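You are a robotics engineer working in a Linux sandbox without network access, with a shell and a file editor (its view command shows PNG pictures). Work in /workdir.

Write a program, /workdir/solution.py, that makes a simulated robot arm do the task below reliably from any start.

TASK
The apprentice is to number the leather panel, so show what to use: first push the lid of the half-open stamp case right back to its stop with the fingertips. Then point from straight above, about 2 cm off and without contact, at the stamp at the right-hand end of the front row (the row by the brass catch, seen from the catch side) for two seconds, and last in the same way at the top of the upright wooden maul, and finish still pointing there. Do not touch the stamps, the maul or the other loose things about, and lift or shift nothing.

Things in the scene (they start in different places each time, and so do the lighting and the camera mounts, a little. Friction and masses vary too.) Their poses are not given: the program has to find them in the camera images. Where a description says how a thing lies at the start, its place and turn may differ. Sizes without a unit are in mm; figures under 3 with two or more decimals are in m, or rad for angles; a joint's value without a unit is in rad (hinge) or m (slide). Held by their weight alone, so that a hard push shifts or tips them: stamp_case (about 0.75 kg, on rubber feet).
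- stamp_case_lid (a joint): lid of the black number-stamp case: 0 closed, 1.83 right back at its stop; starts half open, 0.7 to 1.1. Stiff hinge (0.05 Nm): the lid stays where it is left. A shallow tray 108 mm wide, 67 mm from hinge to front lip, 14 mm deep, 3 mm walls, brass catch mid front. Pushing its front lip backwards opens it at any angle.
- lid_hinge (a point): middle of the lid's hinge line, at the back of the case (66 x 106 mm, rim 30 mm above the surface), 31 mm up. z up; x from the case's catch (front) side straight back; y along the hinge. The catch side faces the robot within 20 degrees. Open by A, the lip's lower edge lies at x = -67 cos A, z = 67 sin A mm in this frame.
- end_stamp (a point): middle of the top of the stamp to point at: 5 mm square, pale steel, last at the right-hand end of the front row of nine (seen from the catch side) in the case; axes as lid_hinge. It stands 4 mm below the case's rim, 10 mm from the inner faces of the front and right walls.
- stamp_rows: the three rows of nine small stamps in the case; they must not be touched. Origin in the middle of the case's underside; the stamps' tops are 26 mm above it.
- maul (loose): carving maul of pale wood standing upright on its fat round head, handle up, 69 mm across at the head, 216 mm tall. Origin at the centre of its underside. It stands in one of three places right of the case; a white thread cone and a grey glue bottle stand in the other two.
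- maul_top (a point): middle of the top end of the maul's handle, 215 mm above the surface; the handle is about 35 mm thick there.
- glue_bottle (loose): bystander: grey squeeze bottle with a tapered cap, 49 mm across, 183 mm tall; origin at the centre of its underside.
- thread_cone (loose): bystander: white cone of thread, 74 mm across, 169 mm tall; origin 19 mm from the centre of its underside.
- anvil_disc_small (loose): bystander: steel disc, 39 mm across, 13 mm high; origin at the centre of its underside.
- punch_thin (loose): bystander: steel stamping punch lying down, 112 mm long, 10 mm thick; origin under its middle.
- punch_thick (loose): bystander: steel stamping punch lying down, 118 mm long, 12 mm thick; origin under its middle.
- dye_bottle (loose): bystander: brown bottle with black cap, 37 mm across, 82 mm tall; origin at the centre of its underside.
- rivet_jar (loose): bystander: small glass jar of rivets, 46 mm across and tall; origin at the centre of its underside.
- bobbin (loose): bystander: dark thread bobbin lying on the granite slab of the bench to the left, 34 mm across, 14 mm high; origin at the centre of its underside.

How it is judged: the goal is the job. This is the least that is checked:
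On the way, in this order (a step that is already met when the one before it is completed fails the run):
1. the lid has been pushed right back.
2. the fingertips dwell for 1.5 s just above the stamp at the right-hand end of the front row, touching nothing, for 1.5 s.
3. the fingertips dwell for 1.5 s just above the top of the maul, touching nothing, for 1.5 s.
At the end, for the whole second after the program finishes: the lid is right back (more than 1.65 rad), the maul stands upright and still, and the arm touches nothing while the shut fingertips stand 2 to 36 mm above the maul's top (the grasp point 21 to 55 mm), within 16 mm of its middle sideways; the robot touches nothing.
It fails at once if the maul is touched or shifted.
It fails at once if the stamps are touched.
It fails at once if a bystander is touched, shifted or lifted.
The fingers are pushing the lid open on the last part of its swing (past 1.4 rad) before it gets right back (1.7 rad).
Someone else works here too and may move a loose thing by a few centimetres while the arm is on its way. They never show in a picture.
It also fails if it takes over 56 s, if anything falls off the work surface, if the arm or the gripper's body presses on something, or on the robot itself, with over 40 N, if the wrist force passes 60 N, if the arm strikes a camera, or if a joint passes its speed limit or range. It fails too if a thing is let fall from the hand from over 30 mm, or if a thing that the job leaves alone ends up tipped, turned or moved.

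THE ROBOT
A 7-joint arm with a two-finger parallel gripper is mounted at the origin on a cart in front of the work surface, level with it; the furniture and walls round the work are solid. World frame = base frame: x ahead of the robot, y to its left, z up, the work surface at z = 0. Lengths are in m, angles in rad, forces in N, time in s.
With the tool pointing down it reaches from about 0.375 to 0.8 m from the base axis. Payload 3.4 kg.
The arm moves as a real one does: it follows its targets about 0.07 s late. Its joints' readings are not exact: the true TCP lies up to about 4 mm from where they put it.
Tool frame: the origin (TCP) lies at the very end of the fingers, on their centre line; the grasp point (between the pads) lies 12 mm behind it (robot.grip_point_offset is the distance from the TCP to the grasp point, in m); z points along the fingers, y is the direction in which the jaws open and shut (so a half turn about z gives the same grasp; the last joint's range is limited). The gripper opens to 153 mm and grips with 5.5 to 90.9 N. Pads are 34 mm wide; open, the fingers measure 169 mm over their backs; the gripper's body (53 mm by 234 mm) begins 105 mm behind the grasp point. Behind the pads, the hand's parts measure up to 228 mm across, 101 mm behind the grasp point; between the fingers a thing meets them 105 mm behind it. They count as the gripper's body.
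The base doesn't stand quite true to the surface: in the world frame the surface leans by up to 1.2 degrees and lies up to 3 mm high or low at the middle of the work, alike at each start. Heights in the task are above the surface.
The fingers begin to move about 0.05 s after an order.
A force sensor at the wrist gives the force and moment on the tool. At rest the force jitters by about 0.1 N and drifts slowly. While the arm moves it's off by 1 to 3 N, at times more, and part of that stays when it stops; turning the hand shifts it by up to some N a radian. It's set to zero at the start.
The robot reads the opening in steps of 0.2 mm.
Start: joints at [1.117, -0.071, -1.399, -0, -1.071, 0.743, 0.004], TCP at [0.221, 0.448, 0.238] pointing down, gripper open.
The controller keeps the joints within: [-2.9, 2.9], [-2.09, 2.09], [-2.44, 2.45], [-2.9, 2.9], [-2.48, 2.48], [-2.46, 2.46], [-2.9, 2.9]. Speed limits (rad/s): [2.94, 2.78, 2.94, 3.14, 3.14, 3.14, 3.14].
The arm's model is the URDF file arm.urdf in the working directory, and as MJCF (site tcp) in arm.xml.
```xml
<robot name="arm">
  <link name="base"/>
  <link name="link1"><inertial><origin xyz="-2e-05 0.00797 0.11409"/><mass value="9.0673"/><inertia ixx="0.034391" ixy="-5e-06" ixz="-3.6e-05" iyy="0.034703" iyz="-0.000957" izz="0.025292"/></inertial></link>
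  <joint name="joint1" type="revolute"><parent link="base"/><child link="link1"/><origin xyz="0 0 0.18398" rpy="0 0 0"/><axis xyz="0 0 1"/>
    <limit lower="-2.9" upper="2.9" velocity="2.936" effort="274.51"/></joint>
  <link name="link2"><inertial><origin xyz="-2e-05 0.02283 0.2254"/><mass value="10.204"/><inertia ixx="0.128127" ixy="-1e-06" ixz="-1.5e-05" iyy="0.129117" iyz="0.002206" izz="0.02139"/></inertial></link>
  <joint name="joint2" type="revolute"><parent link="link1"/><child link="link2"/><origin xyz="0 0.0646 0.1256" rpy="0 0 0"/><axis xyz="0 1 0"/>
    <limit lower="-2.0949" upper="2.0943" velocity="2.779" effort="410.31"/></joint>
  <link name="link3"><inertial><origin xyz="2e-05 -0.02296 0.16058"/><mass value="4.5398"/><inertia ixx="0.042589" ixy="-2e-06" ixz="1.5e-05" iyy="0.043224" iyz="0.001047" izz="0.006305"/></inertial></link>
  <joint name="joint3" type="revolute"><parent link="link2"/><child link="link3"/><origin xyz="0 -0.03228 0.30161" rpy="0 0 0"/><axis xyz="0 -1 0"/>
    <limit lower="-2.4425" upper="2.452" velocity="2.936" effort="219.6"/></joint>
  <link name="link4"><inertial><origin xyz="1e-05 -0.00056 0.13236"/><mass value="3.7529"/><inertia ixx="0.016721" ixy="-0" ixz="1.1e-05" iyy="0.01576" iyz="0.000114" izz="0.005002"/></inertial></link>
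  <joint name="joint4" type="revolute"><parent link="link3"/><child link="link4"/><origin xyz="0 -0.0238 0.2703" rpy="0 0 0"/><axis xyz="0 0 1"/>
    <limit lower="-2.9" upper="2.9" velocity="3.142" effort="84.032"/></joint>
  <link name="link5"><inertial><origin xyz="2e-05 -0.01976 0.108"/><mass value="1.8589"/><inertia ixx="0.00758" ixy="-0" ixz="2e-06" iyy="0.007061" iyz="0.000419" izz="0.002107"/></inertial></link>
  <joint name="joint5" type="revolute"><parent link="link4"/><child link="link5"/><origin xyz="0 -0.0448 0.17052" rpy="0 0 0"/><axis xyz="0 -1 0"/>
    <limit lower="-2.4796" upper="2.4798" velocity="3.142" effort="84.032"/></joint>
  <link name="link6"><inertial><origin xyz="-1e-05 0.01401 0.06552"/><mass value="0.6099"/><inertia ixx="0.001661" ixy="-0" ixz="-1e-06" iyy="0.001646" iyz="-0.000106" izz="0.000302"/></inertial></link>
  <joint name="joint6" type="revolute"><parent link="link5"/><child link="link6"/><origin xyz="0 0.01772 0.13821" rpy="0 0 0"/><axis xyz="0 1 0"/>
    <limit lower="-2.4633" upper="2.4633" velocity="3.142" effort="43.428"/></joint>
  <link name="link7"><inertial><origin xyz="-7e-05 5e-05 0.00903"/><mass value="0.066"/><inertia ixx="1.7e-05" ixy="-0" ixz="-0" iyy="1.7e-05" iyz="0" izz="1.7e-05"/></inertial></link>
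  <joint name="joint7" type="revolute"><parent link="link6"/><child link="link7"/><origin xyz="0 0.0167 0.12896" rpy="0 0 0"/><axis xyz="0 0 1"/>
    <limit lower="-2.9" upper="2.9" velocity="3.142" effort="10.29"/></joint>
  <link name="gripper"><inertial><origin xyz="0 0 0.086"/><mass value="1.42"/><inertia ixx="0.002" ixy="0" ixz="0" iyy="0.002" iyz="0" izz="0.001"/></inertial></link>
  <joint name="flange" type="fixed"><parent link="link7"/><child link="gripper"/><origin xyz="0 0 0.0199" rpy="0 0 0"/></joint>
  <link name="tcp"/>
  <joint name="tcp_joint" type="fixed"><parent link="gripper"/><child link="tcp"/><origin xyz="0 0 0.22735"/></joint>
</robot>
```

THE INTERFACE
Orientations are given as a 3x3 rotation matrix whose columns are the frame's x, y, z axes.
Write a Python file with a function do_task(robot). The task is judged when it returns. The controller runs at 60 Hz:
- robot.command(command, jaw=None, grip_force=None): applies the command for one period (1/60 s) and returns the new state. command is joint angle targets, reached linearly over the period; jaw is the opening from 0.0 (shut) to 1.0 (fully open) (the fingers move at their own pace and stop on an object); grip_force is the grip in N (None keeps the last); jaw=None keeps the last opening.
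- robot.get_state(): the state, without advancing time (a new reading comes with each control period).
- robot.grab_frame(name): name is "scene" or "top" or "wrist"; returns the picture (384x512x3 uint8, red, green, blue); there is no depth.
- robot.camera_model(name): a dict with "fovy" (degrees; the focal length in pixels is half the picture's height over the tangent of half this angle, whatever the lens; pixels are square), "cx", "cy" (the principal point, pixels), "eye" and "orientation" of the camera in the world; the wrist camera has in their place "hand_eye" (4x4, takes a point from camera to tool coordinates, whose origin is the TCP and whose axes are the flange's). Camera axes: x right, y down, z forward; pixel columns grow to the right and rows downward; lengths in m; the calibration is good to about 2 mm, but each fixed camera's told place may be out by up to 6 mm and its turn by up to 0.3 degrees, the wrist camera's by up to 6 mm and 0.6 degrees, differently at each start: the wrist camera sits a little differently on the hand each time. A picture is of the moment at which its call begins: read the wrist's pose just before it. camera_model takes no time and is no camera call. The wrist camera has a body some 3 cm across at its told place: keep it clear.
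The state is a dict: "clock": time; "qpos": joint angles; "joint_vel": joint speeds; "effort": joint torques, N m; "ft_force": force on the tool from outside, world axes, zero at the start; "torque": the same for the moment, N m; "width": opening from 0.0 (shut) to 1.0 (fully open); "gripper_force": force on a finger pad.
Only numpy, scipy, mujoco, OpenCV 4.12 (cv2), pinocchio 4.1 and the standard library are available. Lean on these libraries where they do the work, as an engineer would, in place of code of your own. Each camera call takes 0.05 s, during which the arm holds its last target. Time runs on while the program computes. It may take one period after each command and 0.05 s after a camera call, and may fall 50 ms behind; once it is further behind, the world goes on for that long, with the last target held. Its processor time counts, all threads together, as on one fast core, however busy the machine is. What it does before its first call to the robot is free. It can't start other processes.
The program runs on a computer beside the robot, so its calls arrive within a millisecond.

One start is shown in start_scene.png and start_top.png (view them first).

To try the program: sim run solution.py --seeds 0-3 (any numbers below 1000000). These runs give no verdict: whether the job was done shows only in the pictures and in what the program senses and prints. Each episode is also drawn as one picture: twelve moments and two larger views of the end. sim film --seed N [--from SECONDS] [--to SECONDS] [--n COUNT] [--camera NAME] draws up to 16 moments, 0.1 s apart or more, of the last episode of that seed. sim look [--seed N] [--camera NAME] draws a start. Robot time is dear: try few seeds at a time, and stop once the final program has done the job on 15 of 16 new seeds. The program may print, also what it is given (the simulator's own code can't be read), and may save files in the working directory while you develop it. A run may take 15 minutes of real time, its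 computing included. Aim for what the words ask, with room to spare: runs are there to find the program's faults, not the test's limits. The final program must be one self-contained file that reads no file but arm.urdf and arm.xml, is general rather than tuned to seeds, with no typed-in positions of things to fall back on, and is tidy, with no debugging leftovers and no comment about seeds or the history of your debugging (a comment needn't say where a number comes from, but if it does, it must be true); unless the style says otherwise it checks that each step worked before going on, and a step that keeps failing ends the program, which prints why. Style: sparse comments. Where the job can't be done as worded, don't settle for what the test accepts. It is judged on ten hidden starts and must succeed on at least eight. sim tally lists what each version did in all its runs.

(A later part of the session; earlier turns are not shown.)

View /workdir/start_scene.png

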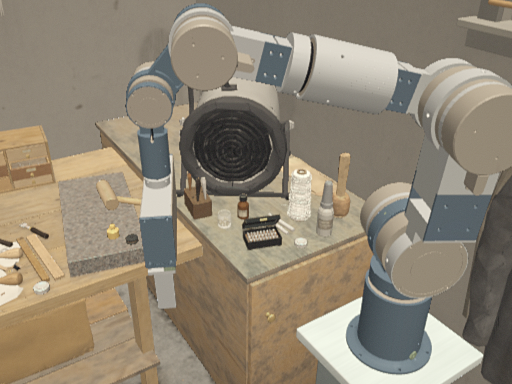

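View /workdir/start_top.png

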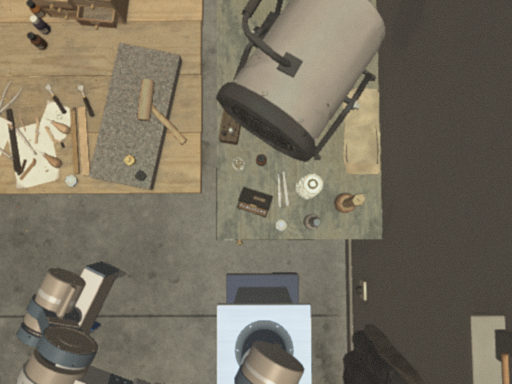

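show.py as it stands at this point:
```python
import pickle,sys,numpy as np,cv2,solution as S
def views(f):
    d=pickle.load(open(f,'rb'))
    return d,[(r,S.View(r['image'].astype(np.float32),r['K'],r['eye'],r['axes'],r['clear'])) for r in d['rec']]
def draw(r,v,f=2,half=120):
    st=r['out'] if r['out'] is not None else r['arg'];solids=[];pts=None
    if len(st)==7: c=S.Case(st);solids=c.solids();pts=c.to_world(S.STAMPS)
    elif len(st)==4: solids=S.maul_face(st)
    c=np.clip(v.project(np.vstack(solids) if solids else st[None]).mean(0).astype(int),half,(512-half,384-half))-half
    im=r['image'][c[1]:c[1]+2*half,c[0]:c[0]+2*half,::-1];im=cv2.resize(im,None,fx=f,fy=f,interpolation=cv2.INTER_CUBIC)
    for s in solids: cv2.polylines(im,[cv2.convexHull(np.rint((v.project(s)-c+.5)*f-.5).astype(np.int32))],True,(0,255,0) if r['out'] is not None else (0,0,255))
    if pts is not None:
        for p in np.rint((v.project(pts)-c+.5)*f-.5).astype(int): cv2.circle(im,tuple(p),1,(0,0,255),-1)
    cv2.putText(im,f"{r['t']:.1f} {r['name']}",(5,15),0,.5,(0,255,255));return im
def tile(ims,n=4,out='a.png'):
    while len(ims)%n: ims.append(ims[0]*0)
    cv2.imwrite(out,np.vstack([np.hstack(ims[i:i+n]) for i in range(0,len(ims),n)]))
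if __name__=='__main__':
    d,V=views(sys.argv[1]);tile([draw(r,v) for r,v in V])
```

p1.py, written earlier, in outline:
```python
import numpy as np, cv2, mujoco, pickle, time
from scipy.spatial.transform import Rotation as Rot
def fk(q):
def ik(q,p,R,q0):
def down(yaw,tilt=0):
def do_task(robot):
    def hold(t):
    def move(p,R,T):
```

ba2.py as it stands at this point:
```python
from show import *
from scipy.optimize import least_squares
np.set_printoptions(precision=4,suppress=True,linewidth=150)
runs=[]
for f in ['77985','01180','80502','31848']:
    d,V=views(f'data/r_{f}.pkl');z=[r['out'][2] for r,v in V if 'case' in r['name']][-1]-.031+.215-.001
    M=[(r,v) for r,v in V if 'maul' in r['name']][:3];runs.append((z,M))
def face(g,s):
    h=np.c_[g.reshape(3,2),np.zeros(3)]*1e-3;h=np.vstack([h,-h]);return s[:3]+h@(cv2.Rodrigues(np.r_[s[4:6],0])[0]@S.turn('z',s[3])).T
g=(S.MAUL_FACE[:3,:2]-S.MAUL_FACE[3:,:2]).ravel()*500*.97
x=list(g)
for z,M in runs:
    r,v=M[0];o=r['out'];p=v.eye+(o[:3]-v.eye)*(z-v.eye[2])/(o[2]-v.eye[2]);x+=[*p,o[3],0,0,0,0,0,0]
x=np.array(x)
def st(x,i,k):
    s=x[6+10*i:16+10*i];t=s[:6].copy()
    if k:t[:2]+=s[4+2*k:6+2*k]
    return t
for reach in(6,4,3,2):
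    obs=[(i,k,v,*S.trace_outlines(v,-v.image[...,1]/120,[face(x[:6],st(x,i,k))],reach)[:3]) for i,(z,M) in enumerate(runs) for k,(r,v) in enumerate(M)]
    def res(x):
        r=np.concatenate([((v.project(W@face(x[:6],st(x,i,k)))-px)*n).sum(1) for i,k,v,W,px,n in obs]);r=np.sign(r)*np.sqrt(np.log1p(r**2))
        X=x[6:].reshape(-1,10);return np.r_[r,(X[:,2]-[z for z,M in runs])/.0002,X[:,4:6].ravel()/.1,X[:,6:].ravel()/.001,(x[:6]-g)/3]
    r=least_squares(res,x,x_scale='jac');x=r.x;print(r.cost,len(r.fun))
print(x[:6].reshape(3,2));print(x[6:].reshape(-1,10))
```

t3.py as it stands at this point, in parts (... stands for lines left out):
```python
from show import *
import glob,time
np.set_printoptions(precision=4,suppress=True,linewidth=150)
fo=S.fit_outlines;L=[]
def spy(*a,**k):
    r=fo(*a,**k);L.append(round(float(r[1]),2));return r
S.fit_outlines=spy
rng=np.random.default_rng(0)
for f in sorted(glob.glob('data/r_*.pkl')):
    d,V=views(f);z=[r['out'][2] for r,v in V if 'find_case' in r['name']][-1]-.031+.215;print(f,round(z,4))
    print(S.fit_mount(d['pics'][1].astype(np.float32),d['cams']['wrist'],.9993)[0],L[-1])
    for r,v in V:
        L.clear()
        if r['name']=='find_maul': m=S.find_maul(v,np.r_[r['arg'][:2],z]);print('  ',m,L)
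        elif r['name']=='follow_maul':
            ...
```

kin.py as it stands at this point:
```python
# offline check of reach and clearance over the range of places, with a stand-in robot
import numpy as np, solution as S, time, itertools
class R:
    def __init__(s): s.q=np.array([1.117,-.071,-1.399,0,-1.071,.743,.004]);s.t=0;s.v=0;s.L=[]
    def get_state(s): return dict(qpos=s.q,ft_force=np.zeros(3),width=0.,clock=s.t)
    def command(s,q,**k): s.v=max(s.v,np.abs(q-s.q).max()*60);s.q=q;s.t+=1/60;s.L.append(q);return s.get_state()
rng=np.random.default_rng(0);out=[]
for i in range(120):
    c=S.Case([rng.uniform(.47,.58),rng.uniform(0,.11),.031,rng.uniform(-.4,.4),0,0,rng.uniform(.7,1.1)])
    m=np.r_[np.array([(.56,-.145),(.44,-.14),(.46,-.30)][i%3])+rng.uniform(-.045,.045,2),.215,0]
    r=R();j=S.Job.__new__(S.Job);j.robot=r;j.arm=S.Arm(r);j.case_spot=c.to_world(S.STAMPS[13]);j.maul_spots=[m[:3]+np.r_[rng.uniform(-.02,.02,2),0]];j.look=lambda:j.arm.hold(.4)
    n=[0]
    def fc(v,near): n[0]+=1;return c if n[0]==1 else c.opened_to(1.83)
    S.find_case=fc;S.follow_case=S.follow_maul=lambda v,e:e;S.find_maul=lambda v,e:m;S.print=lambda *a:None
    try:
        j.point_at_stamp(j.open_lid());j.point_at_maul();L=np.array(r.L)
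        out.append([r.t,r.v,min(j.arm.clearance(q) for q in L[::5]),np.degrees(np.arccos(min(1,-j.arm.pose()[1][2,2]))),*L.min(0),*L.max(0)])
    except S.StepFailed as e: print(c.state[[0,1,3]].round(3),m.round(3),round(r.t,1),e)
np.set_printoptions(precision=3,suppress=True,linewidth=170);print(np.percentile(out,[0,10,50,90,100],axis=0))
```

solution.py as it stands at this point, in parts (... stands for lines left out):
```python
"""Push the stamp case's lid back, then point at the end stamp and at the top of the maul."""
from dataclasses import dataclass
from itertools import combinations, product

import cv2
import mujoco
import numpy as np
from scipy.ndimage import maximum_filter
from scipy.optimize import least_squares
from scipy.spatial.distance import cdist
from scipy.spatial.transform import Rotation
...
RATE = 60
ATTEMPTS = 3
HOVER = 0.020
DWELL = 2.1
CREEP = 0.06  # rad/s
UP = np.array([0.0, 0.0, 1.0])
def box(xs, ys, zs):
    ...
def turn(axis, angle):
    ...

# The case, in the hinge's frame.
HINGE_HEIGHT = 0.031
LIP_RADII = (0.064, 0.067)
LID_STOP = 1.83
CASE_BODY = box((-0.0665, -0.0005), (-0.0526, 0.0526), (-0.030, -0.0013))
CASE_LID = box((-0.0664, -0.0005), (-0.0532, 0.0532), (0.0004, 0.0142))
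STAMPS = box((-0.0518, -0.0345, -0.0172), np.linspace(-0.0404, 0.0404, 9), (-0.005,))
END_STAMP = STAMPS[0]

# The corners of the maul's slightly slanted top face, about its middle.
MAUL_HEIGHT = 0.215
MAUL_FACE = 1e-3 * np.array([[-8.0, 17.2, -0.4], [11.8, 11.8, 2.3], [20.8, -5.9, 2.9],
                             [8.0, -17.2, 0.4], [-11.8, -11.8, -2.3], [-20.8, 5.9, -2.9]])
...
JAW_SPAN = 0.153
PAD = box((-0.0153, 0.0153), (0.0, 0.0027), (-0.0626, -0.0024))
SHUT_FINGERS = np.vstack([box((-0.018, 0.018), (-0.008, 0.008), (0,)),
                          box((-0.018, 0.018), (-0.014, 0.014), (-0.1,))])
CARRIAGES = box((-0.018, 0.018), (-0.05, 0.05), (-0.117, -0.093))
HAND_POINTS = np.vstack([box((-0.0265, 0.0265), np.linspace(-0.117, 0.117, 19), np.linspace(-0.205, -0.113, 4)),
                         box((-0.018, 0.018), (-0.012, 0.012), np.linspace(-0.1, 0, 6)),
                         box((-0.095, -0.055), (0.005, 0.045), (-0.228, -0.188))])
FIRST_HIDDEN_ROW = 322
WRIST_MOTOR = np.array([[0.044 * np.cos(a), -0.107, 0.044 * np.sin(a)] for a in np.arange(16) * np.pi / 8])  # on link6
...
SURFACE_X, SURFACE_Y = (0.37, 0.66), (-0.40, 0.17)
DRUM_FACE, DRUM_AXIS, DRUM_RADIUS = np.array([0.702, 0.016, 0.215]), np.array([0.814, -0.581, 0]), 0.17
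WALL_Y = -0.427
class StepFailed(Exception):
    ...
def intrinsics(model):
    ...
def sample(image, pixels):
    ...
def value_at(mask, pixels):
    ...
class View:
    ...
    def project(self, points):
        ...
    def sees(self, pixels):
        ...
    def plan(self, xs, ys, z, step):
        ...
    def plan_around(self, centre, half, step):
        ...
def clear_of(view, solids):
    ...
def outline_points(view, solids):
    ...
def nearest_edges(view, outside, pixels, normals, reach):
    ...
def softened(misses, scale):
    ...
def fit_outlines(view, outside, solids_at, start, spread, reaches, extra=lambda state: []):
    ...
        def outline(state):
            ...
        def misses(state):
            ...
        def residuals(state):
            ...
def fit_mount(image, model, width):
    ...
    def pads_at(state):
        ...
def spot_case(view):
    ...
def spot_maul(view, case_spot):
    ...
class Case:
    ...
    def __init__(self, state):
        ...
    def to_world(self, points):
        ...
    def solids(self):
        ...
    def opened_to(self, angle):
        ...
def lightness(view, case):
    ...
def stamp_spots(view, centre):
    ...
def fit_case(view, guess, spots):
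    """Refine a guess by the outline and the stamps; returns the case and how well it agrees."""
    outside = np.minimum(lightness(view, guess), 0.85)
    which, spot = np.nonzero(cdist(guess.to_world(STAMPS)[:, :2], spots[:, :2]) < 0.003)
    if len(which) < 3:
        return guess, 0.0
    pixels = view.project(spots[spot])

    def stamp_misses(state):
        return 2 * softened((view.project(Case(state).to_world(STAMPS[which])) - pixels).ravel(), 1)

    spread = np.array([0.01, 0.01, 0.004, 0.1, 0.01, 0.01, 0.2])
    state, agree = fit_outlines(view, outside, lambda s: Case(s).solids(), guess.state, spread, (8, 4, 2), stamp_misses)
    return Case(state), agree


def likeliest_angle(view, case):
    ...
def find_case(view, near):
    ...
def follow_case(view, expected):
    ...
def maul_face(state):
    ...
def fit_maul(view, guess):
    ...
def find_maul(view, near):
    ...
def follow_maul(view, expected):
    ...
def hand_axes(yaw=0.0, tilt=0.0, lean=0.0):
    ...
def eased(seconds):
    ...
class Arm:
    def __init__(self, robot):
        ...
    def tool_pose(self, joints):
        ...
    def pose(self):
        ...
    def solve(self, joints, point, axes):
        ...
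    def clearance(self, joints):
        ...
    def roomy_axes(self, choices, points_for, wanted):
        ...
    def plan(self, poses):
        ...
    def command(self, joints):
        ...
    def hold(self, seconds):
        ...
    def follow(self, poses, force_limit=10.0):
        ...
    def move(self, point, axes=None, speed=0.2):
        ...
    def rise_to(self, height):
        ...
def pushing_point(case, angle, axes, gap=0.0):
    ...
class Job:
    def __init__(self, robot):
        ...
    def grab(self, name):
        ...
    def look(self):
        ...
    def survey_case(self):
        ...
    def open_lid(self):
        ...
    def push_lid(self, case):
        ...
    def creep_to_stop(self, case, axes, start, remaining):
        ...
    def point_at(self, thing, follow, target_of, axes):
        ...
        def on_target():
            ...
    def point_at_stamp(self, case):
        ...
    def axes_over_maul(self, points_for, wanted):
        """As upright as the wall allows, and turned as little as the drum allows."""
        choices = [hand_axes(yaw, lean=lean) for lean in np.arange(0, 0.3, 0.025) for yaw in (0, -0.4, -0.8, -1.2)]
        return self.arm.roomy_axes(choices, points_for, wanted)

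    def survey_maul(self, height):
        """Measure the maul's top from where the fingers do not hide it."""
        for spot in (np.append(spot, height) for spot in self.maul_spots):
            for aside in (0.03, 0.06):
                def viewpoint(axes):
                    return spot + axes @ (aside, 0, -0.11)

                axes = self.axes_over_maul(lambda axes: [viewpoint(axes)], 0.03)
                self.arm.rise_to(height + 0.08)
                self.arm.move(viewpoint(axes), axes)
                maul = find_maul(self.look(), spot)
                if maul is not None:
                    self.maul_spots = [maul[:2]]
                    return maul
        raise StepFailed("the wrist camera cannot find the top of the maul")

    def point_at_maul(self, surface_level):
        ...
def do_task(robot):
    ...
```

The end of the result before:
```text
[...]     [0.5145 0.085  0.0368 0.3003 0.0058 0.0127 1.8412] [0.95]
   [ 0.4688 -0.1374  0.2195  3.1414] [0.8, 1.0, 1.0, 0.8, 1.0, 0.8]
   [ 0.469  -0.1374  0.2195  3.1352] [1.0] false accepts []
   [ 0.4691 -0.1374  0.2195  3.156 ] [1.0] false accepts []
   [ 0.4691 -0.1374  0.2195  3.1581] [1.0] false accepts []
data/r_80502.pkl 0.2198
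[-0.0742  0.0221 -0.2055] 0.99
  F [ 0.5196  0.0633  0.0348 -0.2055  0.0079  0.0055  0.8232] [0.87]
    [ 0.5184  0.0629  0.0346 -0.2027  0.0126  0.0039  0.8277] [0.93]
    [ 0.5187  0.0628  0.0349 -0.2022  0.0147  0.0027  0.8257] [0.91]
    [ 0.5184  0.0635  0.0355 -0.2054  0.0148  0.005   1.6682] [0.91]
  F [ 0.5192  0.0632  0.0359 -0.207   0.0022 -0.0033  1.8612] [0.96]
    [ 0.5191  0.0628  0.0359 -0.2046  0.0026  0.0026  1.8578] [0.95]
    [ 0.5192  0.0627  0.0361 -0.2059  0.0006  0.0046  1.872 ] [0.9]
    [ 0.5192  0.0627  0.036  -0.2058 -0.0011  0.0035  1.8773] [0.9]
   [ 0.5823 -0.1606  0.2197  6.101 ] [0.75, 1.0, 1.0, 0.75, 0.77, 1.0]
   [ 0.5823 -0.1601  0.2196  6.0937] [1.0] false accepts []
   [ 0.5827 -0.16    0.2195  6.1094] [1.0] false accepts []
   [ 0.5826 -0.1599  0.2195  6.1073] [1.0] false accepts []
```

```bash
cd /workdir; python3 mk.py; sim run dev.py --seeds 10-15
```

```text
seed 10: ran (30.21 s, 0.19 s of it while the program computed)
  peaks (forces smoothed over 0.04 s; joint_speed as a share of its limit): {'wrist_N': 2.16, 'joint_speed': 0.39}
  printed:
      2.9 find_case [ 0.5198  0.0498  0.0356 -0.2572  0.0115 -0.0003  0.9168] agree 0.87
      4.3 follow_case [ 0.5188  0.0492  0.0349 -0.2566  0.0138 -0.0013  0.9158] agree 0.91
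      5.5 follow_case [ 0.5189  0.049   0.0357 -0.2545  0.0134 -0.0026  0.8916] agree 0.91
      9.2 follow_case [ 0.5189  0.0495  0.0358 -0.2581  0.017   0.0017  1.6624] agree 0.91
    creep: remaining 0.168 went 0.204 rest 0.66 [0.7 0.6 0.6 0.8 0.8 0.7 0.6 0.7 0.7 0.6 0.7 0.6 0.5 0.4 0.4 0.5 0.4 0.3 0.4 1. ] [0.4 0.4 0.3 0.7 1.  1.4 1.4 1.3 1.2 1.6]
     15.2 find_case [ 0.5196  0.0496  0.0359 -0.2591  0.0041 -0.0047  1.8681] agree 0.96
    lid at 1.87 rad
     17.1 follow_case [ 0.5196  0.0487  0.036  -0.2583  0.007   0.0029  1.8583] agree 0.95
     18.2 follow_case [ 0.5197  0.0485  0.0363 -0.2598  0.0037  0.0018  1.862 ] agree 0.88
     20.6 follow_case [ 0.5197  0.0485  0.0362 -0.2592  0.0058  0.0028  1.8602] agree 0.88
    pointed at the end stamp
     24.1 find_maul [ 0.5634 -0.1264  0.2197  4.6613] agree 1.00
     25.4 follow_maul [ 0.5635 -0.126   0.2197  4.6621] agree 1.00
     26.4 follow_maul [ 0.5637 -0.1261  0.2197  4.6602] agree 1.00
     28.9 follow_maul [ 0.5637 -0.1261  0.2198  4.6617] agree 1.00
    pointing at the maul, the hand 0 degrees from upright
    peak after creep 1.87
    min clearance 0.023
    data/r_23027.pkl
seed 11: ran (30.1 s, 0.1 s of it while the program computed)
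  peaks (forces smoothed over 0.04 s; joint_speed as a share of its limit): {'wrist_N': 2.54, 'joint_speed': 0.42}
  printed:
      2.9 find_case [ 0.4898  0.0167  0.0352 -0.3396  0.0111 -0.0042  0.7723] agree 0.88
      4.4 follow_case [ 0.4884  0.0164  0.0344 -0.3399  0.0099 -0.0009  0.7673] agree 0.93
      5.6 follow_case [ 0.4884  0.016   0.0348 -0.3416  0.01    0.0007  0.7666] agree 0.92
      9.3 follow_case [ 0.4882  0.0167  0.0355 -0.3432  0.014   0.0007  1.6672] agree 0.92
    creep: remaining 0.163 went 0.196 rest 1.21 [1.3 1.3 1.4 1.4 1.2 1.2 1.1 1.1 1.1 1.  1.1 1.  1.  0.9 1.  1.  1.  0.9 1.5] [1.  0.7 1.1 1.  1.4 1.9 1.9 1.8 1.7 2. ]
     15.3 find_case [ 0.4894  0.0166  0.036  -0.3449  0.0027 -0.0043  1.8606] agree 0.96
    lid at 1.86 rad
     17.2 follow_case [ 0.489   0.016   0.0362 -0.3439  0.0025 -0.0026  1.8608] agree 0.94
     18.3 follow_case [ 0.489   0.0157  0.0361 -0.3444  0.0045 -0.0035  1.8485] agree 0.90
     20.7 follow_case [ 0.489   0.0157  0.0363 -0.3442  0.0063 -0.0037  1.8283] agree 0.90
    pointed at the end stamp
     24.1 find_maul [ 0.4885 -0.1594  0.22    2.8155] agree 0.59
     25.3 follow_maul [ 0.4885 -0.1592  0.22    2.8237] agree 1.00
     26.4 follow_maul [ 0.4884 -0.1593  0.22    2.8238] agree 0.83
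     28.8 follow_maul [ 0.4884 -0.1593  0.22    2.8275] agree 0.89
    pointing at the maul, the hand 0 degrees from upright
    peak after creep 1.82
    min clearance 0.054
    data/r_47224.pkl
seed 12: ran (30.12 s, 0.15 s of it while the program computed)
  peaks (forces smoothed over 0.04 s; joint_speed as a share of its limit): {'wrist_N': 2.32, 'joint_speed': 0.37}
  printed:
      2.9 find_case [ 0.5442  0.0708  0.0352 -0.2379  0.01    0.0049  0.8495] agree 0.87
      4.3 follow_case [ 0.5435  0.0703  0.0345 -0.2376  0.0139  0.0058  0.8494] agree 0.92
      5.5 follow_case [ 0.5439  0.0699  0.0349 -0.2382  0.0161  0.0061  0.8458] agree 0.90
      9.2 follow_case [ 0.5435  0.0709  0.0362 -0.2394  0.0169  0.005   1.672 ] agree 0.92
    creep: remaining 0.158 went 0.194 rest 0.88 [1.  0.8 0.8 0.9 0.8 0.8 0.7 0.7 0.8 0.8 0.8 0.9 1.  0.8 0.9 0.8 0.8 0.7 1.4] [0.7 0.8 0.7 1.1 1.4 1.7 1.9 1.9 1.8 2. ]
     15.0 find_case [ 0.5441  0.0707  0.0359 -0.2414  0.0037 -0.0014  1.8661] agree 0.95
    lid at 1.87 rad
     16.9 follow_case [ 0.5444  0.0699  0.0359 -0.2397  0.0025  0.0048  1.863 ] agree 0.94
     18.0 follow_case [ 0.5448  0.0697  0.0359 -0.2409  0.0027  0.0079  1.867 ] agree 0.90
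     20.4 follow_case [ 0.5448  0.0697  0.0361 -0.2406  0.0054  0.0068  1.855 ] agree 0.91
    pointed at the end stamp
     24.1 find_maul [ 0.5519 -0.16    0.2197  4.0535] agree 1.00
     25.3 follow_maul [ 0.5522 -0.1598  0.2197  4.0501] agree 1.00
     26.4 follow_maul [ 0.5524 -0.1598  0.2197  4.0538] agree 1.00
     28.8 follow_maul [ 0.5524 -0.1598  0.2196  4.0541] agree 1.00
    pointing at the maul, the hand 0 degrees from upright
    peak after creep 1.71
    min clearance 0.026
    data/r_78127.pkl
seed 13: ran (30.12 s, 0.07 s of it while the program computed)
  peaks (forces smoothed over 0.04 s; joint_speed as a share of its limit): {'wrist_N': 2.36, 'joint_speed': 0.37}; upsets: ['stamp_case was moved 32 mm at 1.6 s']
  printed:
      3.1 find_case [ 0.569   0.0113  0.0346 -0.1778  0.0139  0.0001  0.7432] agree 0.86
      4.6 follow_case [ 0.5687  0.0103  0.0346 -0.1756  0.0188  0.0004  0.684 ] agree 0.89
      5.8 follow_case [ 0.5691  0.0096  0.0343 -0.1751  0.0213  0.0018  0.745 ] agree 0.70
      9.5 follow_case [ 0.5688  0.0104  0.035  -0.1785  0.0218 -0.0015  1.6749] agree 0.90
    creep: remaining 0.155 went 0.197 rest 1.14 [1.1 1.  1.1 1.1 1.2 1.2 1.1 1.1 1.1 1.1 1.1 1.3 1.3 1.1 1.1 1.1 1.2 1.2 1.5] [1.  1.1 1.1 1.1 1.6 1.9 1.8 1.8 1.6 2. ]
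     15.5 find_case [ 0.5693  0.0108  0.0359 -0.1804  0.0083 -0.0037  1.861 ] agree 0.93
    lid at 1.86 rad
     17.4 follow_case [ 0.5691  0.0097  0.0358 -0.1808  0.0078  0.0014  1.8567] agree 0.95
     18.5 follow_case [ 0.5693  0.0093  0.0358 -0.181   0.0081  0.003   1.8564] agree 0.90
     20.9 follow_case [ 0.5693  0.0093  0.0358 -0.1817  0.0073  0.0041  1.8567] agree 0.90
    pointed at the end stamp
     24.1 find_maul [ 0.4622 -0.1575  0.2198  6.9384] agree 0.62
     25.3 follow_maul [ 0.4621 -0.1579  0.2197  6.9424] agree 1.00
     26.4 follow_maul [ 0.4622 -0.1581  0.2197  6.9385] agree 1.00
     28.8 follow_maul [ 0.4622 -0.1581  0.2196  6.9417] agree 1.00
    pointing at the maul, the hand 0 degrees from upright
    peak after creep 1.45
    min clearance 0.023
    data/r_13859.pkl
seed 14: ran (29.97 s, 0.09 s of it while the program computed)
  peaks (forces smoothed over 0.04 s; joint_speed as a share of its limit): {'wrist_N': 2.27, 'joint_speed': 0.36}
  printed:
      2.9 find_case [0.5808 0.0987 0.0361 0.24   0.0174 0.0014 0.9694] agree 0.87
      4.2 follow_case [ 0.5812  0.0978  0.0356  0.2406  0.0209 -0.0007  0.9308] agree 0.89
      5.3 follow_case [ 0.5812  0.0974  0.0364  0.2403  0.0205 -0.0011  0.9721] agree 0.72
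      9.1 follow_case [0.5808 0.098  0.0362 0.2389 0.0197 0.003  1.6667] agree 0.91
    creep: remaining 0.163 went 0.201 rest 0.51 [0.6 0.7 0.6 0.6 0.6 0.6 0.5 0.6 0.5 0.5 0.5 0.4 0.5 0.4 0.4 0.3 0.4 0.4 0.4 1. ] [0.3 0.3 0.2 0.7 1.1 1.4 1.5 1.4 1.5 1.8]
     15.0 find_case [0.5812 0.0984 0.0355 0.2394 0.0204 0.0003 1.8664] agree 0.91
    lid at 1.87 rad
     16.9 follow_case [0.5813 0.0976 0.0363 0.2378 0.0113 0.0058 1.8534] agree 0.97
     18.0 follow_case [0.5815 0.0973 0.0363 0.2355 0.0072 0.0133 1.8468] agree 0.94
     20.4 follow_case [0.5815 0.0973 0.0364 0.2367 0.0068 0.0193 1.8401] agree 0.95
    pointed at the end stamp
     23.9 find_maul [ 0.5575 -0.145   0.2194  6.0895] agree 1.00
     25.2 follow_maul [ 0.5577 -0.1449  0.2194  6.0859] agree 1.00
     26.3 follow_maul [ 0.5579 -0.1449  0.2194  6.0866] agree 0.95
     28.7 follow_maul [ 0.5579 -0.145   0.2194  6.0892] agree 1.00
    pointing at the maul, the hand 0 degrees from upright
    peak after creep 2.06
    min clearance 0.030
    data/r_19709.pkl
seed 15: ran (31.42 s, 0.18 s of it while the program computed)
  peaks (forces smoothed over 0.04 s; joint_speed as a share of its limit): {'wrist_N': 2.18, 'joint_speed': 0.38}
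  printed:
      3.0 find_case [ 0.566   0.0673  0.0351 -0.3336  0.0059  0.0078  0.9346] agree 0.88
      4.4 follow_case [ 0.5647  0.067   0.0346 -0.3308  0.0113  0.0059  0.9354] agree 0.92
      5.5 follow_case [ 0.5653  0.0666  0.0341 -0.3336  0.0203  0.002   0.8948] agree 0.92
      9.3 follow_case [ 0.5651  0.0676  0.0357 -0.3342  0.0143  0.0079  1.664 ] agree 0.92
    creep: remaining 0.166 went 0.200 rest 0.91 [1.  1.  1.  1.1 1.  1.1 1.  1.  0.9 1.  1.1 1.  0.8 0.8 0.8 0.8 0.9 0.8 0.9 1.5] [0.6 0.8 0.9 1.2 1.6 1.6 1.8 2.  1.9 2.2]
     15.3 find_case [ 0.5659  0.067   0.0354 -0.3347  0.0012  0.0031  1.8601] agree 0.95
    lid at 1.86 rad
     17.2 follow_case [ 0.5661  0.0666  0.0355 -0.3337 -0.0014  0.0074  1.8615] agree 0.94
     18.3 follow_case [ 0.5664  0.0665  0.0356 -0.3344  0.0021  0.0079  1.8358] agree 0.91
     20.7 follow_case [ 0.5664  0.0665  0.0357 -0.3338  0.0018  0.0073  1.8427] agree 0.91
    pointed at the end stamp
     24.3 find_maul [ 0.5796 -0.134   0.2193  5.0159] agree 1.00
     26.6 follow_maul [ 0.5798 -0.1328  0.2193  5.0183] agree 1.00
     27.6 follow_maul [ 0.5801 -0.133   0.2193  5.019 ] agree 1.00
     30.1 follow_maul [ 0.5801 -0.133   0.2192  5.0156] agree 1.00
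    pointing at the maul, the hand 0 degrees from upright
    peak after creep 2.12
    min clearance 0.013
    data/r_03241.pkl
seed 10 drawn, picture: /workdir/pics/film_13_10.png
seed 11 drawn, picture: /workdir/pics/film_13_11.png
seed 12 drawn, picture: /workdir/pics/film_13_12.png
seed 13 drawn, picture: /workdir/pics/film_13_13.png
seed 14 drawn, picture: /workdir/pics/film_13_14.png
seed 15 drawn, picture: /workdir/pics/film_13_15.png
6 run
```

```bash
cd /workdir; cat > t4.py <<'E'
from show import *
from p1 import fk
import glob
ims=[]
for f in ['13859','19709']:
    d,V=views(f'data/r_{f}.pkl');ims+=[draw(r,v) for r,v in V[:4]]
tile(ims,4,'b.png');ims=[]
for f in sorted(glob.glob('data/r_*.pkl')):
    d=pickle.load(open(f,'rb'));c=d['cams']['top'];v=S.View(d['pics'][0].astype(np.float32),S.intrinsics(c),c['eye'],c['orientation'])
    pts,col,_=v.plan((.28,.72),(-.3,.16),.17,.001);im=col[...,::-1].astype(np.uint8).copy();m=np.zeros(im.shape[:2],np.uint8)
    for s in d['log'][::4]:
        p,R=fk(s['qpos']);X=p+S.HAND_POINTS@R.T;X=X[X[:,2]<.225]
        if len(X)>2: cv2.fillConvexPoly(m,cv2.convexHull(np.c_[(X[:,1]+.3)*1000,(X[:,0]-.28)*1000].astype(np.int32)),1)
    cv2.drawContours(im,cv2.findContours(m,0,1)[0],-1,(0,0,255));im=im[::-1,::-1].copy();cv2.putText(im,f,(5,15),0,.5,(0,255,255));ims.append(im)
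tile(ims,4)
E
python3 t4.py
```

View /workdir/a.png

View /workdir/b.png

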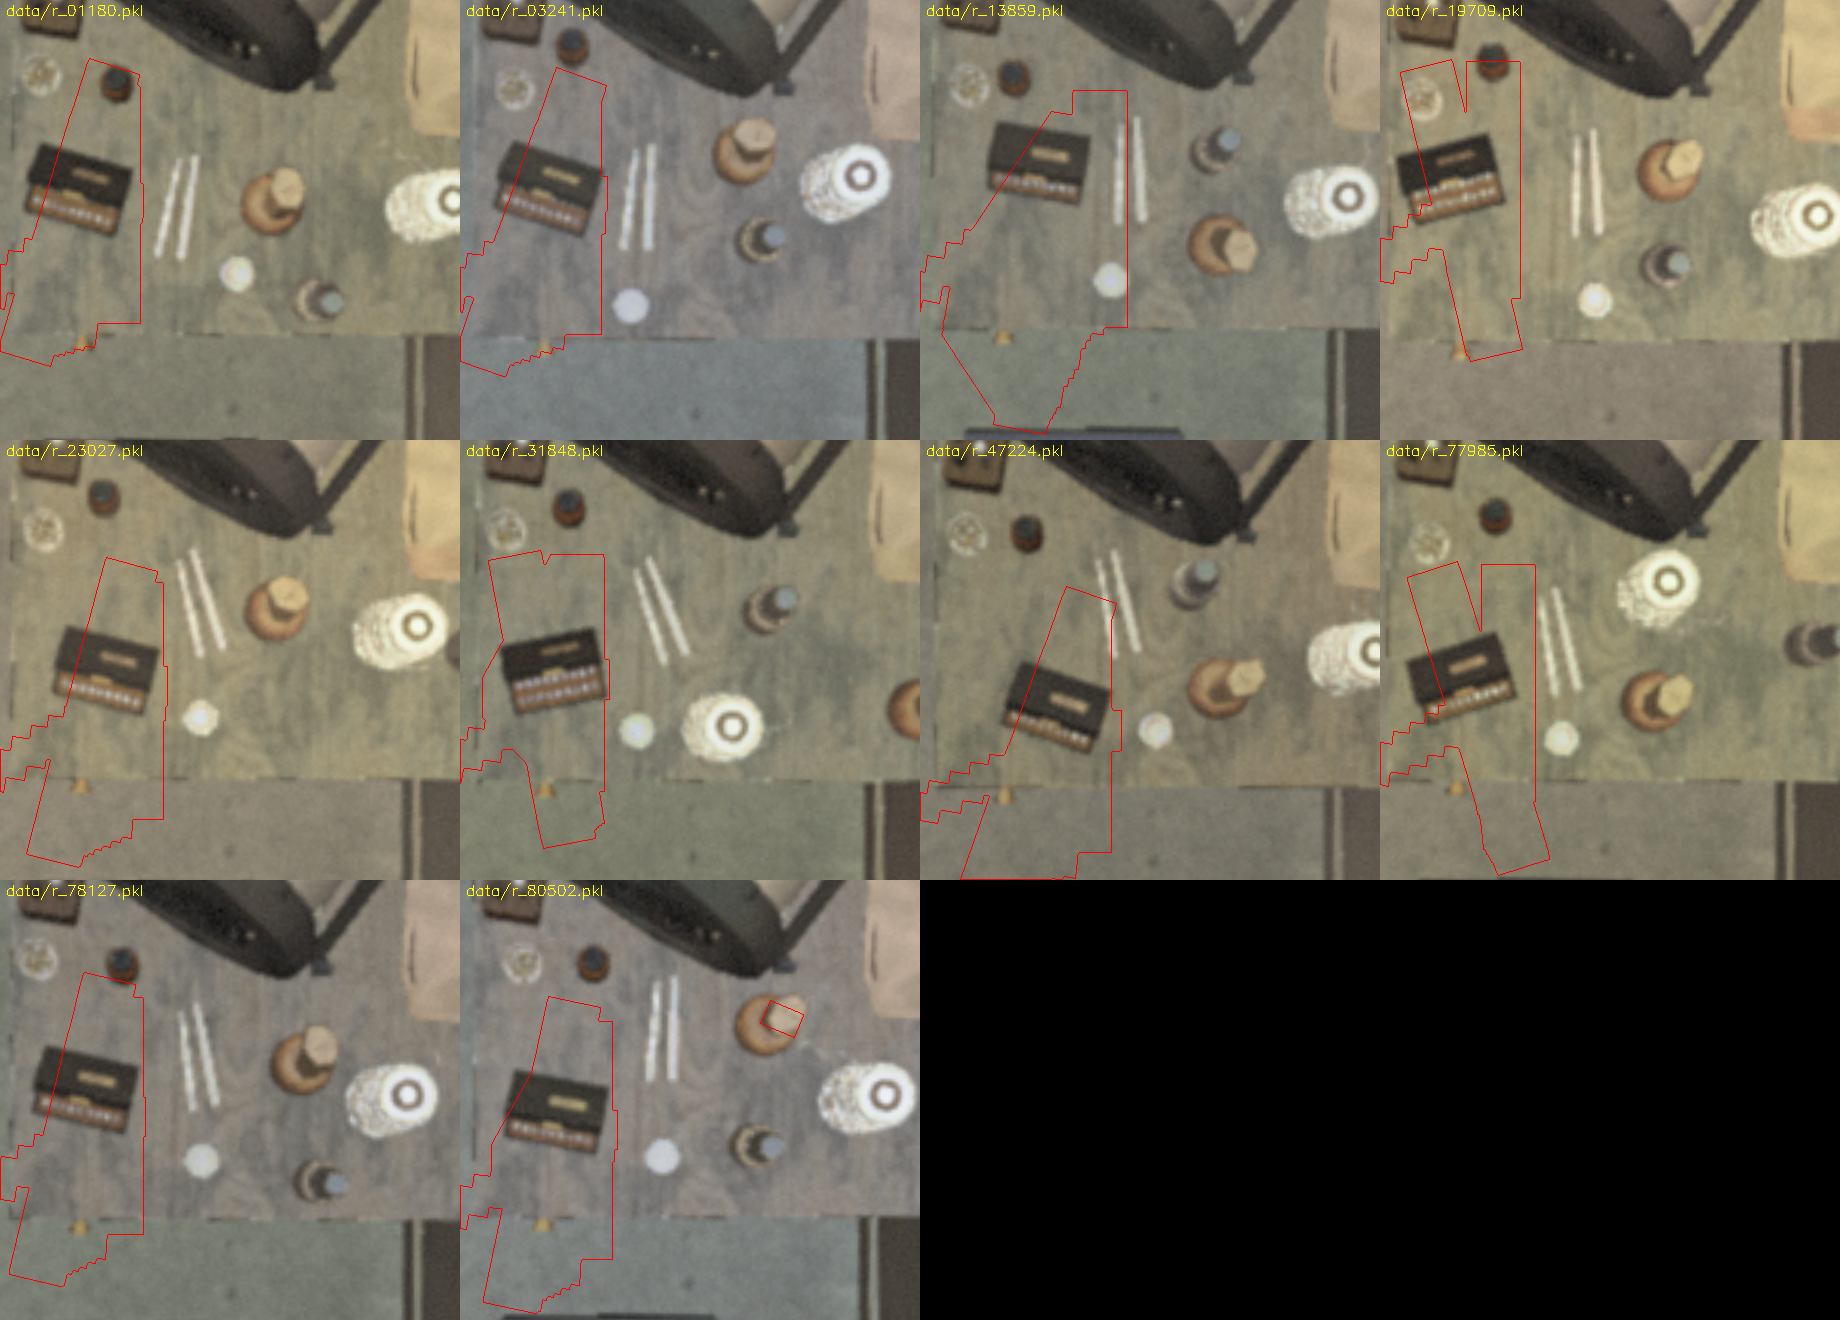

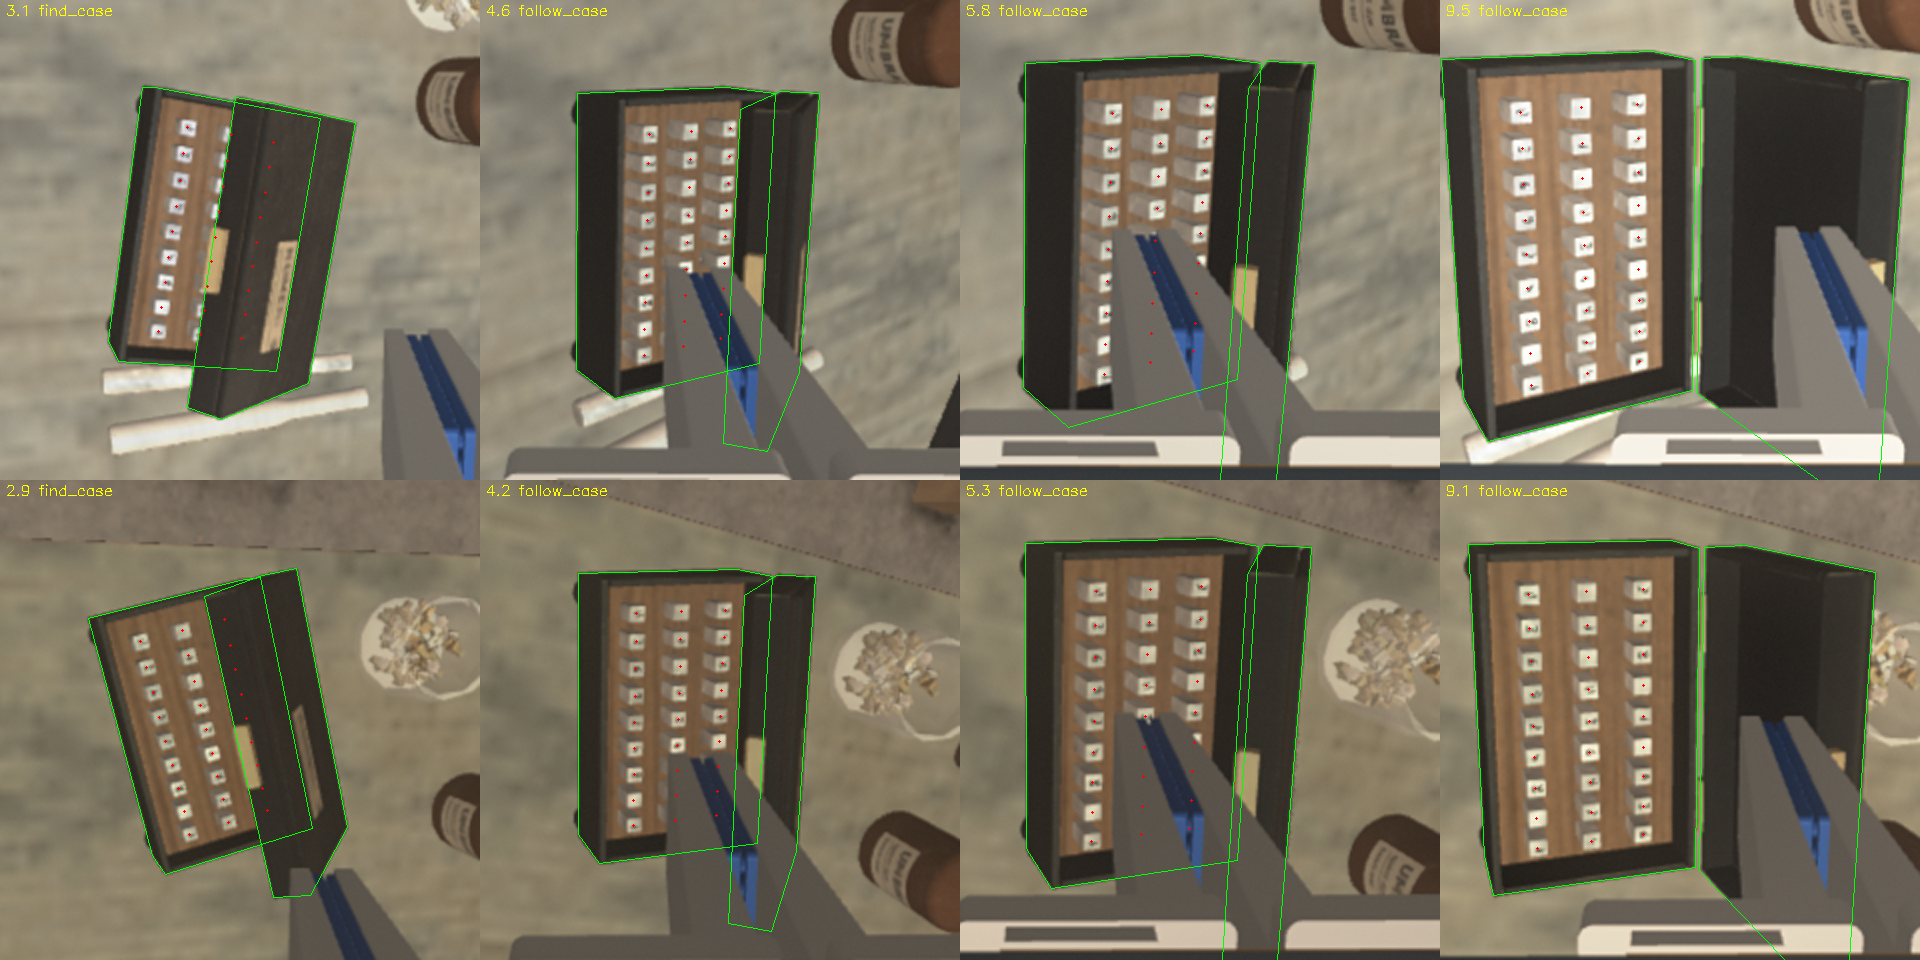

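```bash
cd /workdir; python3 - <<'E'
s=open('solution.py').read()
def rep(a,b):
    global s
    assert a in s,a
    s=s.replace(a,b)
rep('from dataclasses import dataclass','from dataclasses import dataclass, replace')
rep('STAMPS = box(','BACK_WALL = box((-0.004, -0.003), (-0.048, 0.048), (-0.017, -0.001))\nSTAMPS = box(')
rep('''    spread = np.array([0.01, 0.01, 0.004''','''    # The black lid has no outline against the black back wall.
    view = replace(view, clear=view.clear & clear_of(view, [guess.to_world(BACK_WALL)]))
    spread = np.array([0.01, 0.01, 0.004''')
rep('lambda axes: [viewpoint(axes)], 0.03)','lambda axes: [viewpoint(axes), spot + HOVER * UP], 0.028)')
rep('''        choices = [hand_axes(yaw, lean=lean) for lean in np.arange(0, 0.3, 0.025) for yaw in (0, -0.4, -0.8, -1.2)]
''','''        choices = [hand_axes(yaw, lean=lean) for lean in np.arange(0, 0.35, 0.025) for yaw in (0, -0.4, -0.8, -1.2)]
''')
open('solution.py','w').write(s)
t=open('kin.py').read().replace("j.maul_spots=[m[:3]+np.r_[rng.uniform(-.02,.02,2),0]]","j.maul_spots=[m[:2]+rng.uniform(-.02,.02,2)]").replace('j.point_at_maul()','j.point_at_maul(.004)').replace(',.215,0]',',.219,0]').replace('(.56,-.145),(.44,-.14),(.46,-.30)','(.555,-.15),(.45,-.15),(.46,-.31)').replace('-.045,.045','-.04,.04')
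t=t.replace("    except S.","        if out[-1][2]<.014: print('tight',c.state[[0,1,3]].round(3),m.round(3),np.round(out[-1][:4],3))\n    except S.")
open('kin.py','w').write(t)
E
python3 t3.py | grep -v 'false accepts \[\]' | awk '{print}' | cut -c1-120; python3 kin.py
```

```text
data/r_01180.pkl 0.2193
[-0.0781  0.0251 -0.2078] 1.0
  F [ 0.5772  0.0708  0.0348 -0.2968  0.0111 -0.0052  0.959 ] [0.88]
    [ 0.5762  0.0703  0.0348 -0.2962  0.0084 -0.0032  0.9194] [0.94]
    [ 0.5764  0.0697  0.0347 -0.2992  0.0099 -0.001   0.9698] [0.93]
    [ 0.5762  0.0704  0.0353 -0.3     0.014  -0.0009  1.6046] [0.9]
  F [ 0.5772  0.0706  0.0355 -0.3003  0.0044 -0.0049  1.8666] [0.91]
    [ 0.577   0.0697  0.0356 -0.3012  0.0047 -0.0004  1.8661] [0.9]
    [ 0.5771  0.0694  0.0357 -0.3014  0.0024  0.0015  1.8746] [0.9]
    [ 0.5772  0.0694  0.0355 -0.301   0.0024  0.0012  1.8791] [0.9]
   [ 0.5252 -0.1247  0.2193  3.8431] [0.9, 1.0, 1.0, 0.9, 0.88, 1.0]
data/r_03241.pkl 0.2194
[-0.0731  0.0188 -0.2036] 0.99
  F [ 0.566   0.0673  0.0351 -0.3336  0.0059  0.0078  0.9346] [0.88]
    [ 0.5647  0.0671  0.0346 -0.3302  0.0126  0.0049  0.9263] [0.94]
    [ 0.5653  0.0665  0.034  -0.3337  0.0213  0.0023  0.9351] [0.94]
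    [ 0.5651  0.0676  0.0357 -0.3342  0.0143  0.0079  1.664 ] [0.92]
  F [ 0.5659  0.067   0.0354 -0.3348  0.0011  0.0031  1.86  ] [0.95]
    [ 0.5661  0.0666  0.0355 -0.3337 -0.0014  0.0074  1.8615] [0.94]
    [ 0.5664  0.0665  0.0356 -0.3344  0.0021  0.0079  1.8358] [0.91]
    [ 0.5664  0.0665  0.0357 -0.3338  0.0018  0.0073  1.8427] [0.91]
   [ 0.5796 -0.134   0.2193  5.0159] [0.77, 1.0, 1.0, 0.77, 0.73, 1.0]
data/r_13859.pkl 0.2199
[-0.0744  0.0267 -0.2043] 1.0
  F [ 0.569   0.0113  0.0346 -0.1778  0.0139  0.0001  0.7432] [0.86]
    [ 0.5687  0.0103  0.0346 -0.1746  0.02   -0.0004  0.6717] [0.73]
    [ 0.5691  0.0096  0.0343 -0.1751  0.0212  0.0019  0.7533] [0.91]
    [ 0.5688  0.0104  0.035  -0.1785  0.0218 -0.0015  1.6749] [0.9]
  F [ 0.5693  0.0108  0.0359 -0.1805  0.0081 -0.0037  1.8609] [0.93]
    [ 0.5691  0.0097  0.0359 -0.1807  0.0079  0.0013  1.8567] [0.95]
    [ 0.5693  0.0093  0.0358 -0.181   0.0081  0.003   1.8564] [0.9]
    [ 0.5693  0.0093  0.0358 -0.1817  0.0073  0.0041  1.8567] [0.9]
   [ 0.4622 -0.1575  0.2198  6.9384] [1.0, 0.6, 0.6, 1.0, 1.0, 0.62]
data/r_19709.pkl 0.2195
[-0.0767  0.026  -0.2062] 1.0
  F [0.5808 0.0987 0.0361 0.24   0.0174 0.0014 0.9694] [0.87]
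    [ 0.5812  0.0978  0.0356  0.2408  0.0215 -0.0007  0.9267] [0.88]
    [ 0.5812  0.0974  0.0364  0.2403  0.0204 -0.001   0.974 ] [0.93]
    [0.5808 0.098  0.0363 0.2388 0.0196 0.0025 1.6667] [0.91]
  F [0.5812 0.0984 0.0355 0.2393 0.0202 0.0001 1.8664] [0.91]
    [0.5813 0.0976 0.0363 0.2378 0.0113 0.0058 1.8534] [0.97]
    [0.5815 0.0973 0.0363 0.2355 0.0072 0.0133 1.8468] [0.94]
    [0.5815 0.0973 0.0364 0.2367 0.0068 0.0193 1.8401] [0.95]
   [ 0.5575 -0.145   0.2194  6.0895] [0.68, 1.0, 1.0, 0.68, 0.68, 1.0]
data/r_23027.pkl 0.2199
[-0.0773  0.0212 -0.21  ] 1.0
  F [ 0.5198  0.0498  0.0356 -0.2572  0.0115 -0.0003  0.9168] [0.87]
    [ 0.5187  0.0492  0.0351 -0.256   0.015  -0.0034  0.8794] [0.74]
    [ 0.519   0.0489  0.0354 -0.2542  0.0142 -0.0017  0.9497] [0.92]
    [ 0.5189  0.0495  0.0358 -0.2581  0.0169  0.0016  1.6624] [0.91]
  F [ 0.5196  0.0496  0.0359 -0.2591  0.0041 -0.0047  1.8681] [0.96]
    [ 0.5196  0.0487  0.036  -0.2583  0.0071  0.0028  1.8583] [0.95]
    [ 0.5197  0.0485  0.0363 -0.2598  0.0037  0.0018  1.862 ] [0.88]
    [ 0.5197  0.0485  0.0362 -0.2592  0.0058  0.0028  1.8602] [0.88]
   [ 0.5634 -0.1264  0.2197  4.6613] [0.69, 1.0, 1.0, 0.69, 0.69, 1.0]
data/r_31848.pkl 0.2198
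[-0.0754  0.0221 -0.2057] 0.99
  F [ 0.531   0.0928  0.0359  0.1893  0.0145 -0.0002  1.0597] [0.88]
    [ 0.5307  0.0923  0.0358  0.1921  0.0181 -0.0029  1.0629] [0.93]
    [ 0.5306  0.092   0.0366  0.1904  0.0197 -0.0059  1.0624] [0.91]
    [0.5303 0.0925 0.0362 0.1887 0.0179 0.0037 1.6656] [0.92]
  F [ 0.5309  0.0926  0.0359  0.1868  0.0097 -0.0017  1.8592] [0.96]
    [0.5307 0.0919 0.0363 0.1869 0.0073 0.0036 1.8522] [0.97]
    [0.5308 0.0918 0.0366 0.1872 0.0069 0.0103 1.8466] [0.93]
    [0.5308 0.0918 0.0366 0.1876 0.007  0.0131 1.8426] [0.95]
   [ 0.4498 -0.3347  0.2197  7.606 ] [1.0, 0.24, 0.24, 1.0, 1.0, 0.24]
data/r_47224.pkl 0.22
[-0.0782  0.0256 -0.209 ] 0.96
  F [ 0.4898  0.0167  0.0352 -0.3396  0.0111 -0.0042  0.7723] [0.88]
    [ 0.4884  0.0164  0.0344 -0.3396  0.0103 -0.0011  0.7673] [0.93]
    [ 0.4884  0.016   0.0348 -0.3419  0.0096  0.0008  0.7665] [0.91]
    [ 0.4882  0.0167  0.0355 -0.3432  0.0139  0.0006  1.6671] [0.92]
  F [ 0.4894  0.0166  0.036  -0.3449  0.0027 -0.0043  1.8606] [0.96]
    [ 0.489   0.016   0.0362 -0.3438  0.0026 -0.0026  1.8608] [0.94]
    [ 0.489   0.0157  0.0361 -0.3444  0.0045 -0.0035  1.8485] [0.9]
    [ 0.489   0.0157  0.0363 -0.3442  0.0063 -0.0037  1.8283] [0.9]
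   [ 0.4885 -0.1594  0.22    2.8155] [1.0, 0.59, 0.59, 1.0, 1.0, 0.59]
data/r_77985.pkl 0.2197
[-0.0763  0.0205 -0.2062] 1.0
  F [ 0.5138  0.0858  0.0364  0.3032  0.0174 -0.0025  0.8459] [0.83]
    [0.5147 0.0851 0.0358 0.305  0.0208 0.001  0.8372] [0.92]
    [0.5147 0.0849 0.0362 0.3037 0.0192 0.0049 0.8266] [0.92]
    [0.514  0.0854 0.0365 0.3016 0.0184 0.0049 1.6132] [0.91]
  F [0.5144 0.0857 0.0357 0.3027 0.0182 0.0051 1.859 ] [0.96]
    [0.5143 0.0851 0.0366 0.3014 0.0105 0.0051 1.8498] [0.98]
    [0.5144 0.0849 0.0368 0.2999 0.0067 0.0073 1.8472] [0.94]
    [0.5145 0.085  0.0368 0.3003 0.0058 0.0127 1.8412] [0.95]
   [ 0.4688 -0.1374  0.2195  3.1414] [0.8, 1.0, 1.0, 0.8, 1.0, 0.8]
data/r_78127.pkl 0.2199
[-0.0725  0.0238 -0.2035] 0.99
  F [ 0.5442  0.0708  0.0352 -0.2379  0.01    0.0049  0.8495] [0.87]
    [ 0.5435  0.0702  0.0345 -0.2367  0.0167  0.0046  0.849 ] [0.92]
    [ 0.5439  0.0699  0.0349 -0.2379  0.0172  0.0052  0.8429] [0.91]
    [ 0.5435  0.0709  0.0362 -0.2394  0.0169  0.005   1.672 ] [0.92]
  F [ 0.5441  0.0707  0.0359 -0.2415  0.0036 -0.0014  1.8661] [0.95]
    [ 0.5444  0.0699  0.036  -0.2397  0.0025  0.0048  1.863 ] [0.94]
    [ 0.5448  0.0697  0.0359 -0.2409  0.0027  0.0079  1.867 ] [0.9]
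    [ 0.5448  0.0697  0.0361 -0.2406  0.0054  0.0068  1.855 ] [0.91]
   [ 0.5519 -0.16    0.2197  4.0535] [0.95, 1.0, 1.0, 0.95, 0.95, 1.0]
data/r_80502.pkl 0.2198
[-0.0742  0.0221 -0.2055] 0.99
  F [ 0.5196  0.0633  0.0348 -0.2055  0.0079  0.0055  0.8232] [0.87]
    [ 0.5184  0.0629  0.0346 -0.2019  0.015   0.0026  0.8285] [0.92]
    [ 0.5187  0.0628  0.0349 -0.2015  0.0165  0.0014  0.8233] [0.72]
    [ 0.5184  0.0635  0.0355 -0.2054  0.0148  0.005   1.6682] [0.91]
  F [ 0.5192  0.0632  0.0359 -0.207   0.0021 -0.0033  1.8612] [0.96]
    [ 0.5191  0.0628  0.0359 -0.2046  0.0026  0.0026  1.8578] [0.95]
    [ 0.5192  0.0627  0.0361 -0.2059  0.0006  0.0046  1.872 ] [0.9]
    [ 0.5192  0.0627  0.036  -0.2058 -0.0011  0.0035  1.8773] [0.9]
   [ 0.5823 -0.1606  0.2197  6.101 ] [0.75, 1.0, 1.0, 0.75, 0.77, 1.0]
tight [ 0.564  0.09  -0.087] [ 0.581 -0.136  0.219  0.   ] [3.050e+01 1.163e+00 1.100e-02 0.000e+00]
tight [0.489 0.065 0.367] [ 0.593 -0.144  0.219  0.   ] [3.070e+01 1.278e+00 6.000e-03 0.000e+00]
tight [ 0.471  0.053 -0.254] [ 0.587 -0.113  0.219  0.   ] [3.0117e+01 1.2820e+00 1.0000e-02 0.0000e+00]
tight [0.552 0.018 0.151] [ 0.588 -0.13   0.219  0.   ] [3.0417e+01 1.2540e+00 8.0000e-03 2.8650e+00]
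[[29.817  1.158  0.006  0.    -0.585 -0.799 -2.29  -0.531 -1.488 -0.214 -2.186  1.117 -0.071 -1.214 -0.    -0.684  0.744  0.004]
 [29.965  1.182  0.018  0.    -0.54  -0.703 -2.241 -0.201 -1.414  0.211 -2.133  1.117  0.004 -1.137 -0.    -0.662  0.744  0.004]
 [30.408  1.236  0.025  0.    -0.381 -0.526 -2.108 -0.107 -1.324  0.219 -1.982  1.117  0.183 -0.919  0.005 -0.637  0.744  0.004]
 [31.083  1.319  0.066  7.162 -0.287 -0.426 -2.022 -0.09  -1.289  0.248 -1.765  1.117  0.388 -0.666  0.118 -0.629  0.744  0.004]
 [31.817  1.789  0.098 11.459 -0.226 -0.382 -1.971 -0.085 -1.288  0.286 -1.441  1.117  0.645 -0.305  0.172 -0.629  0.745  0.004]]
```

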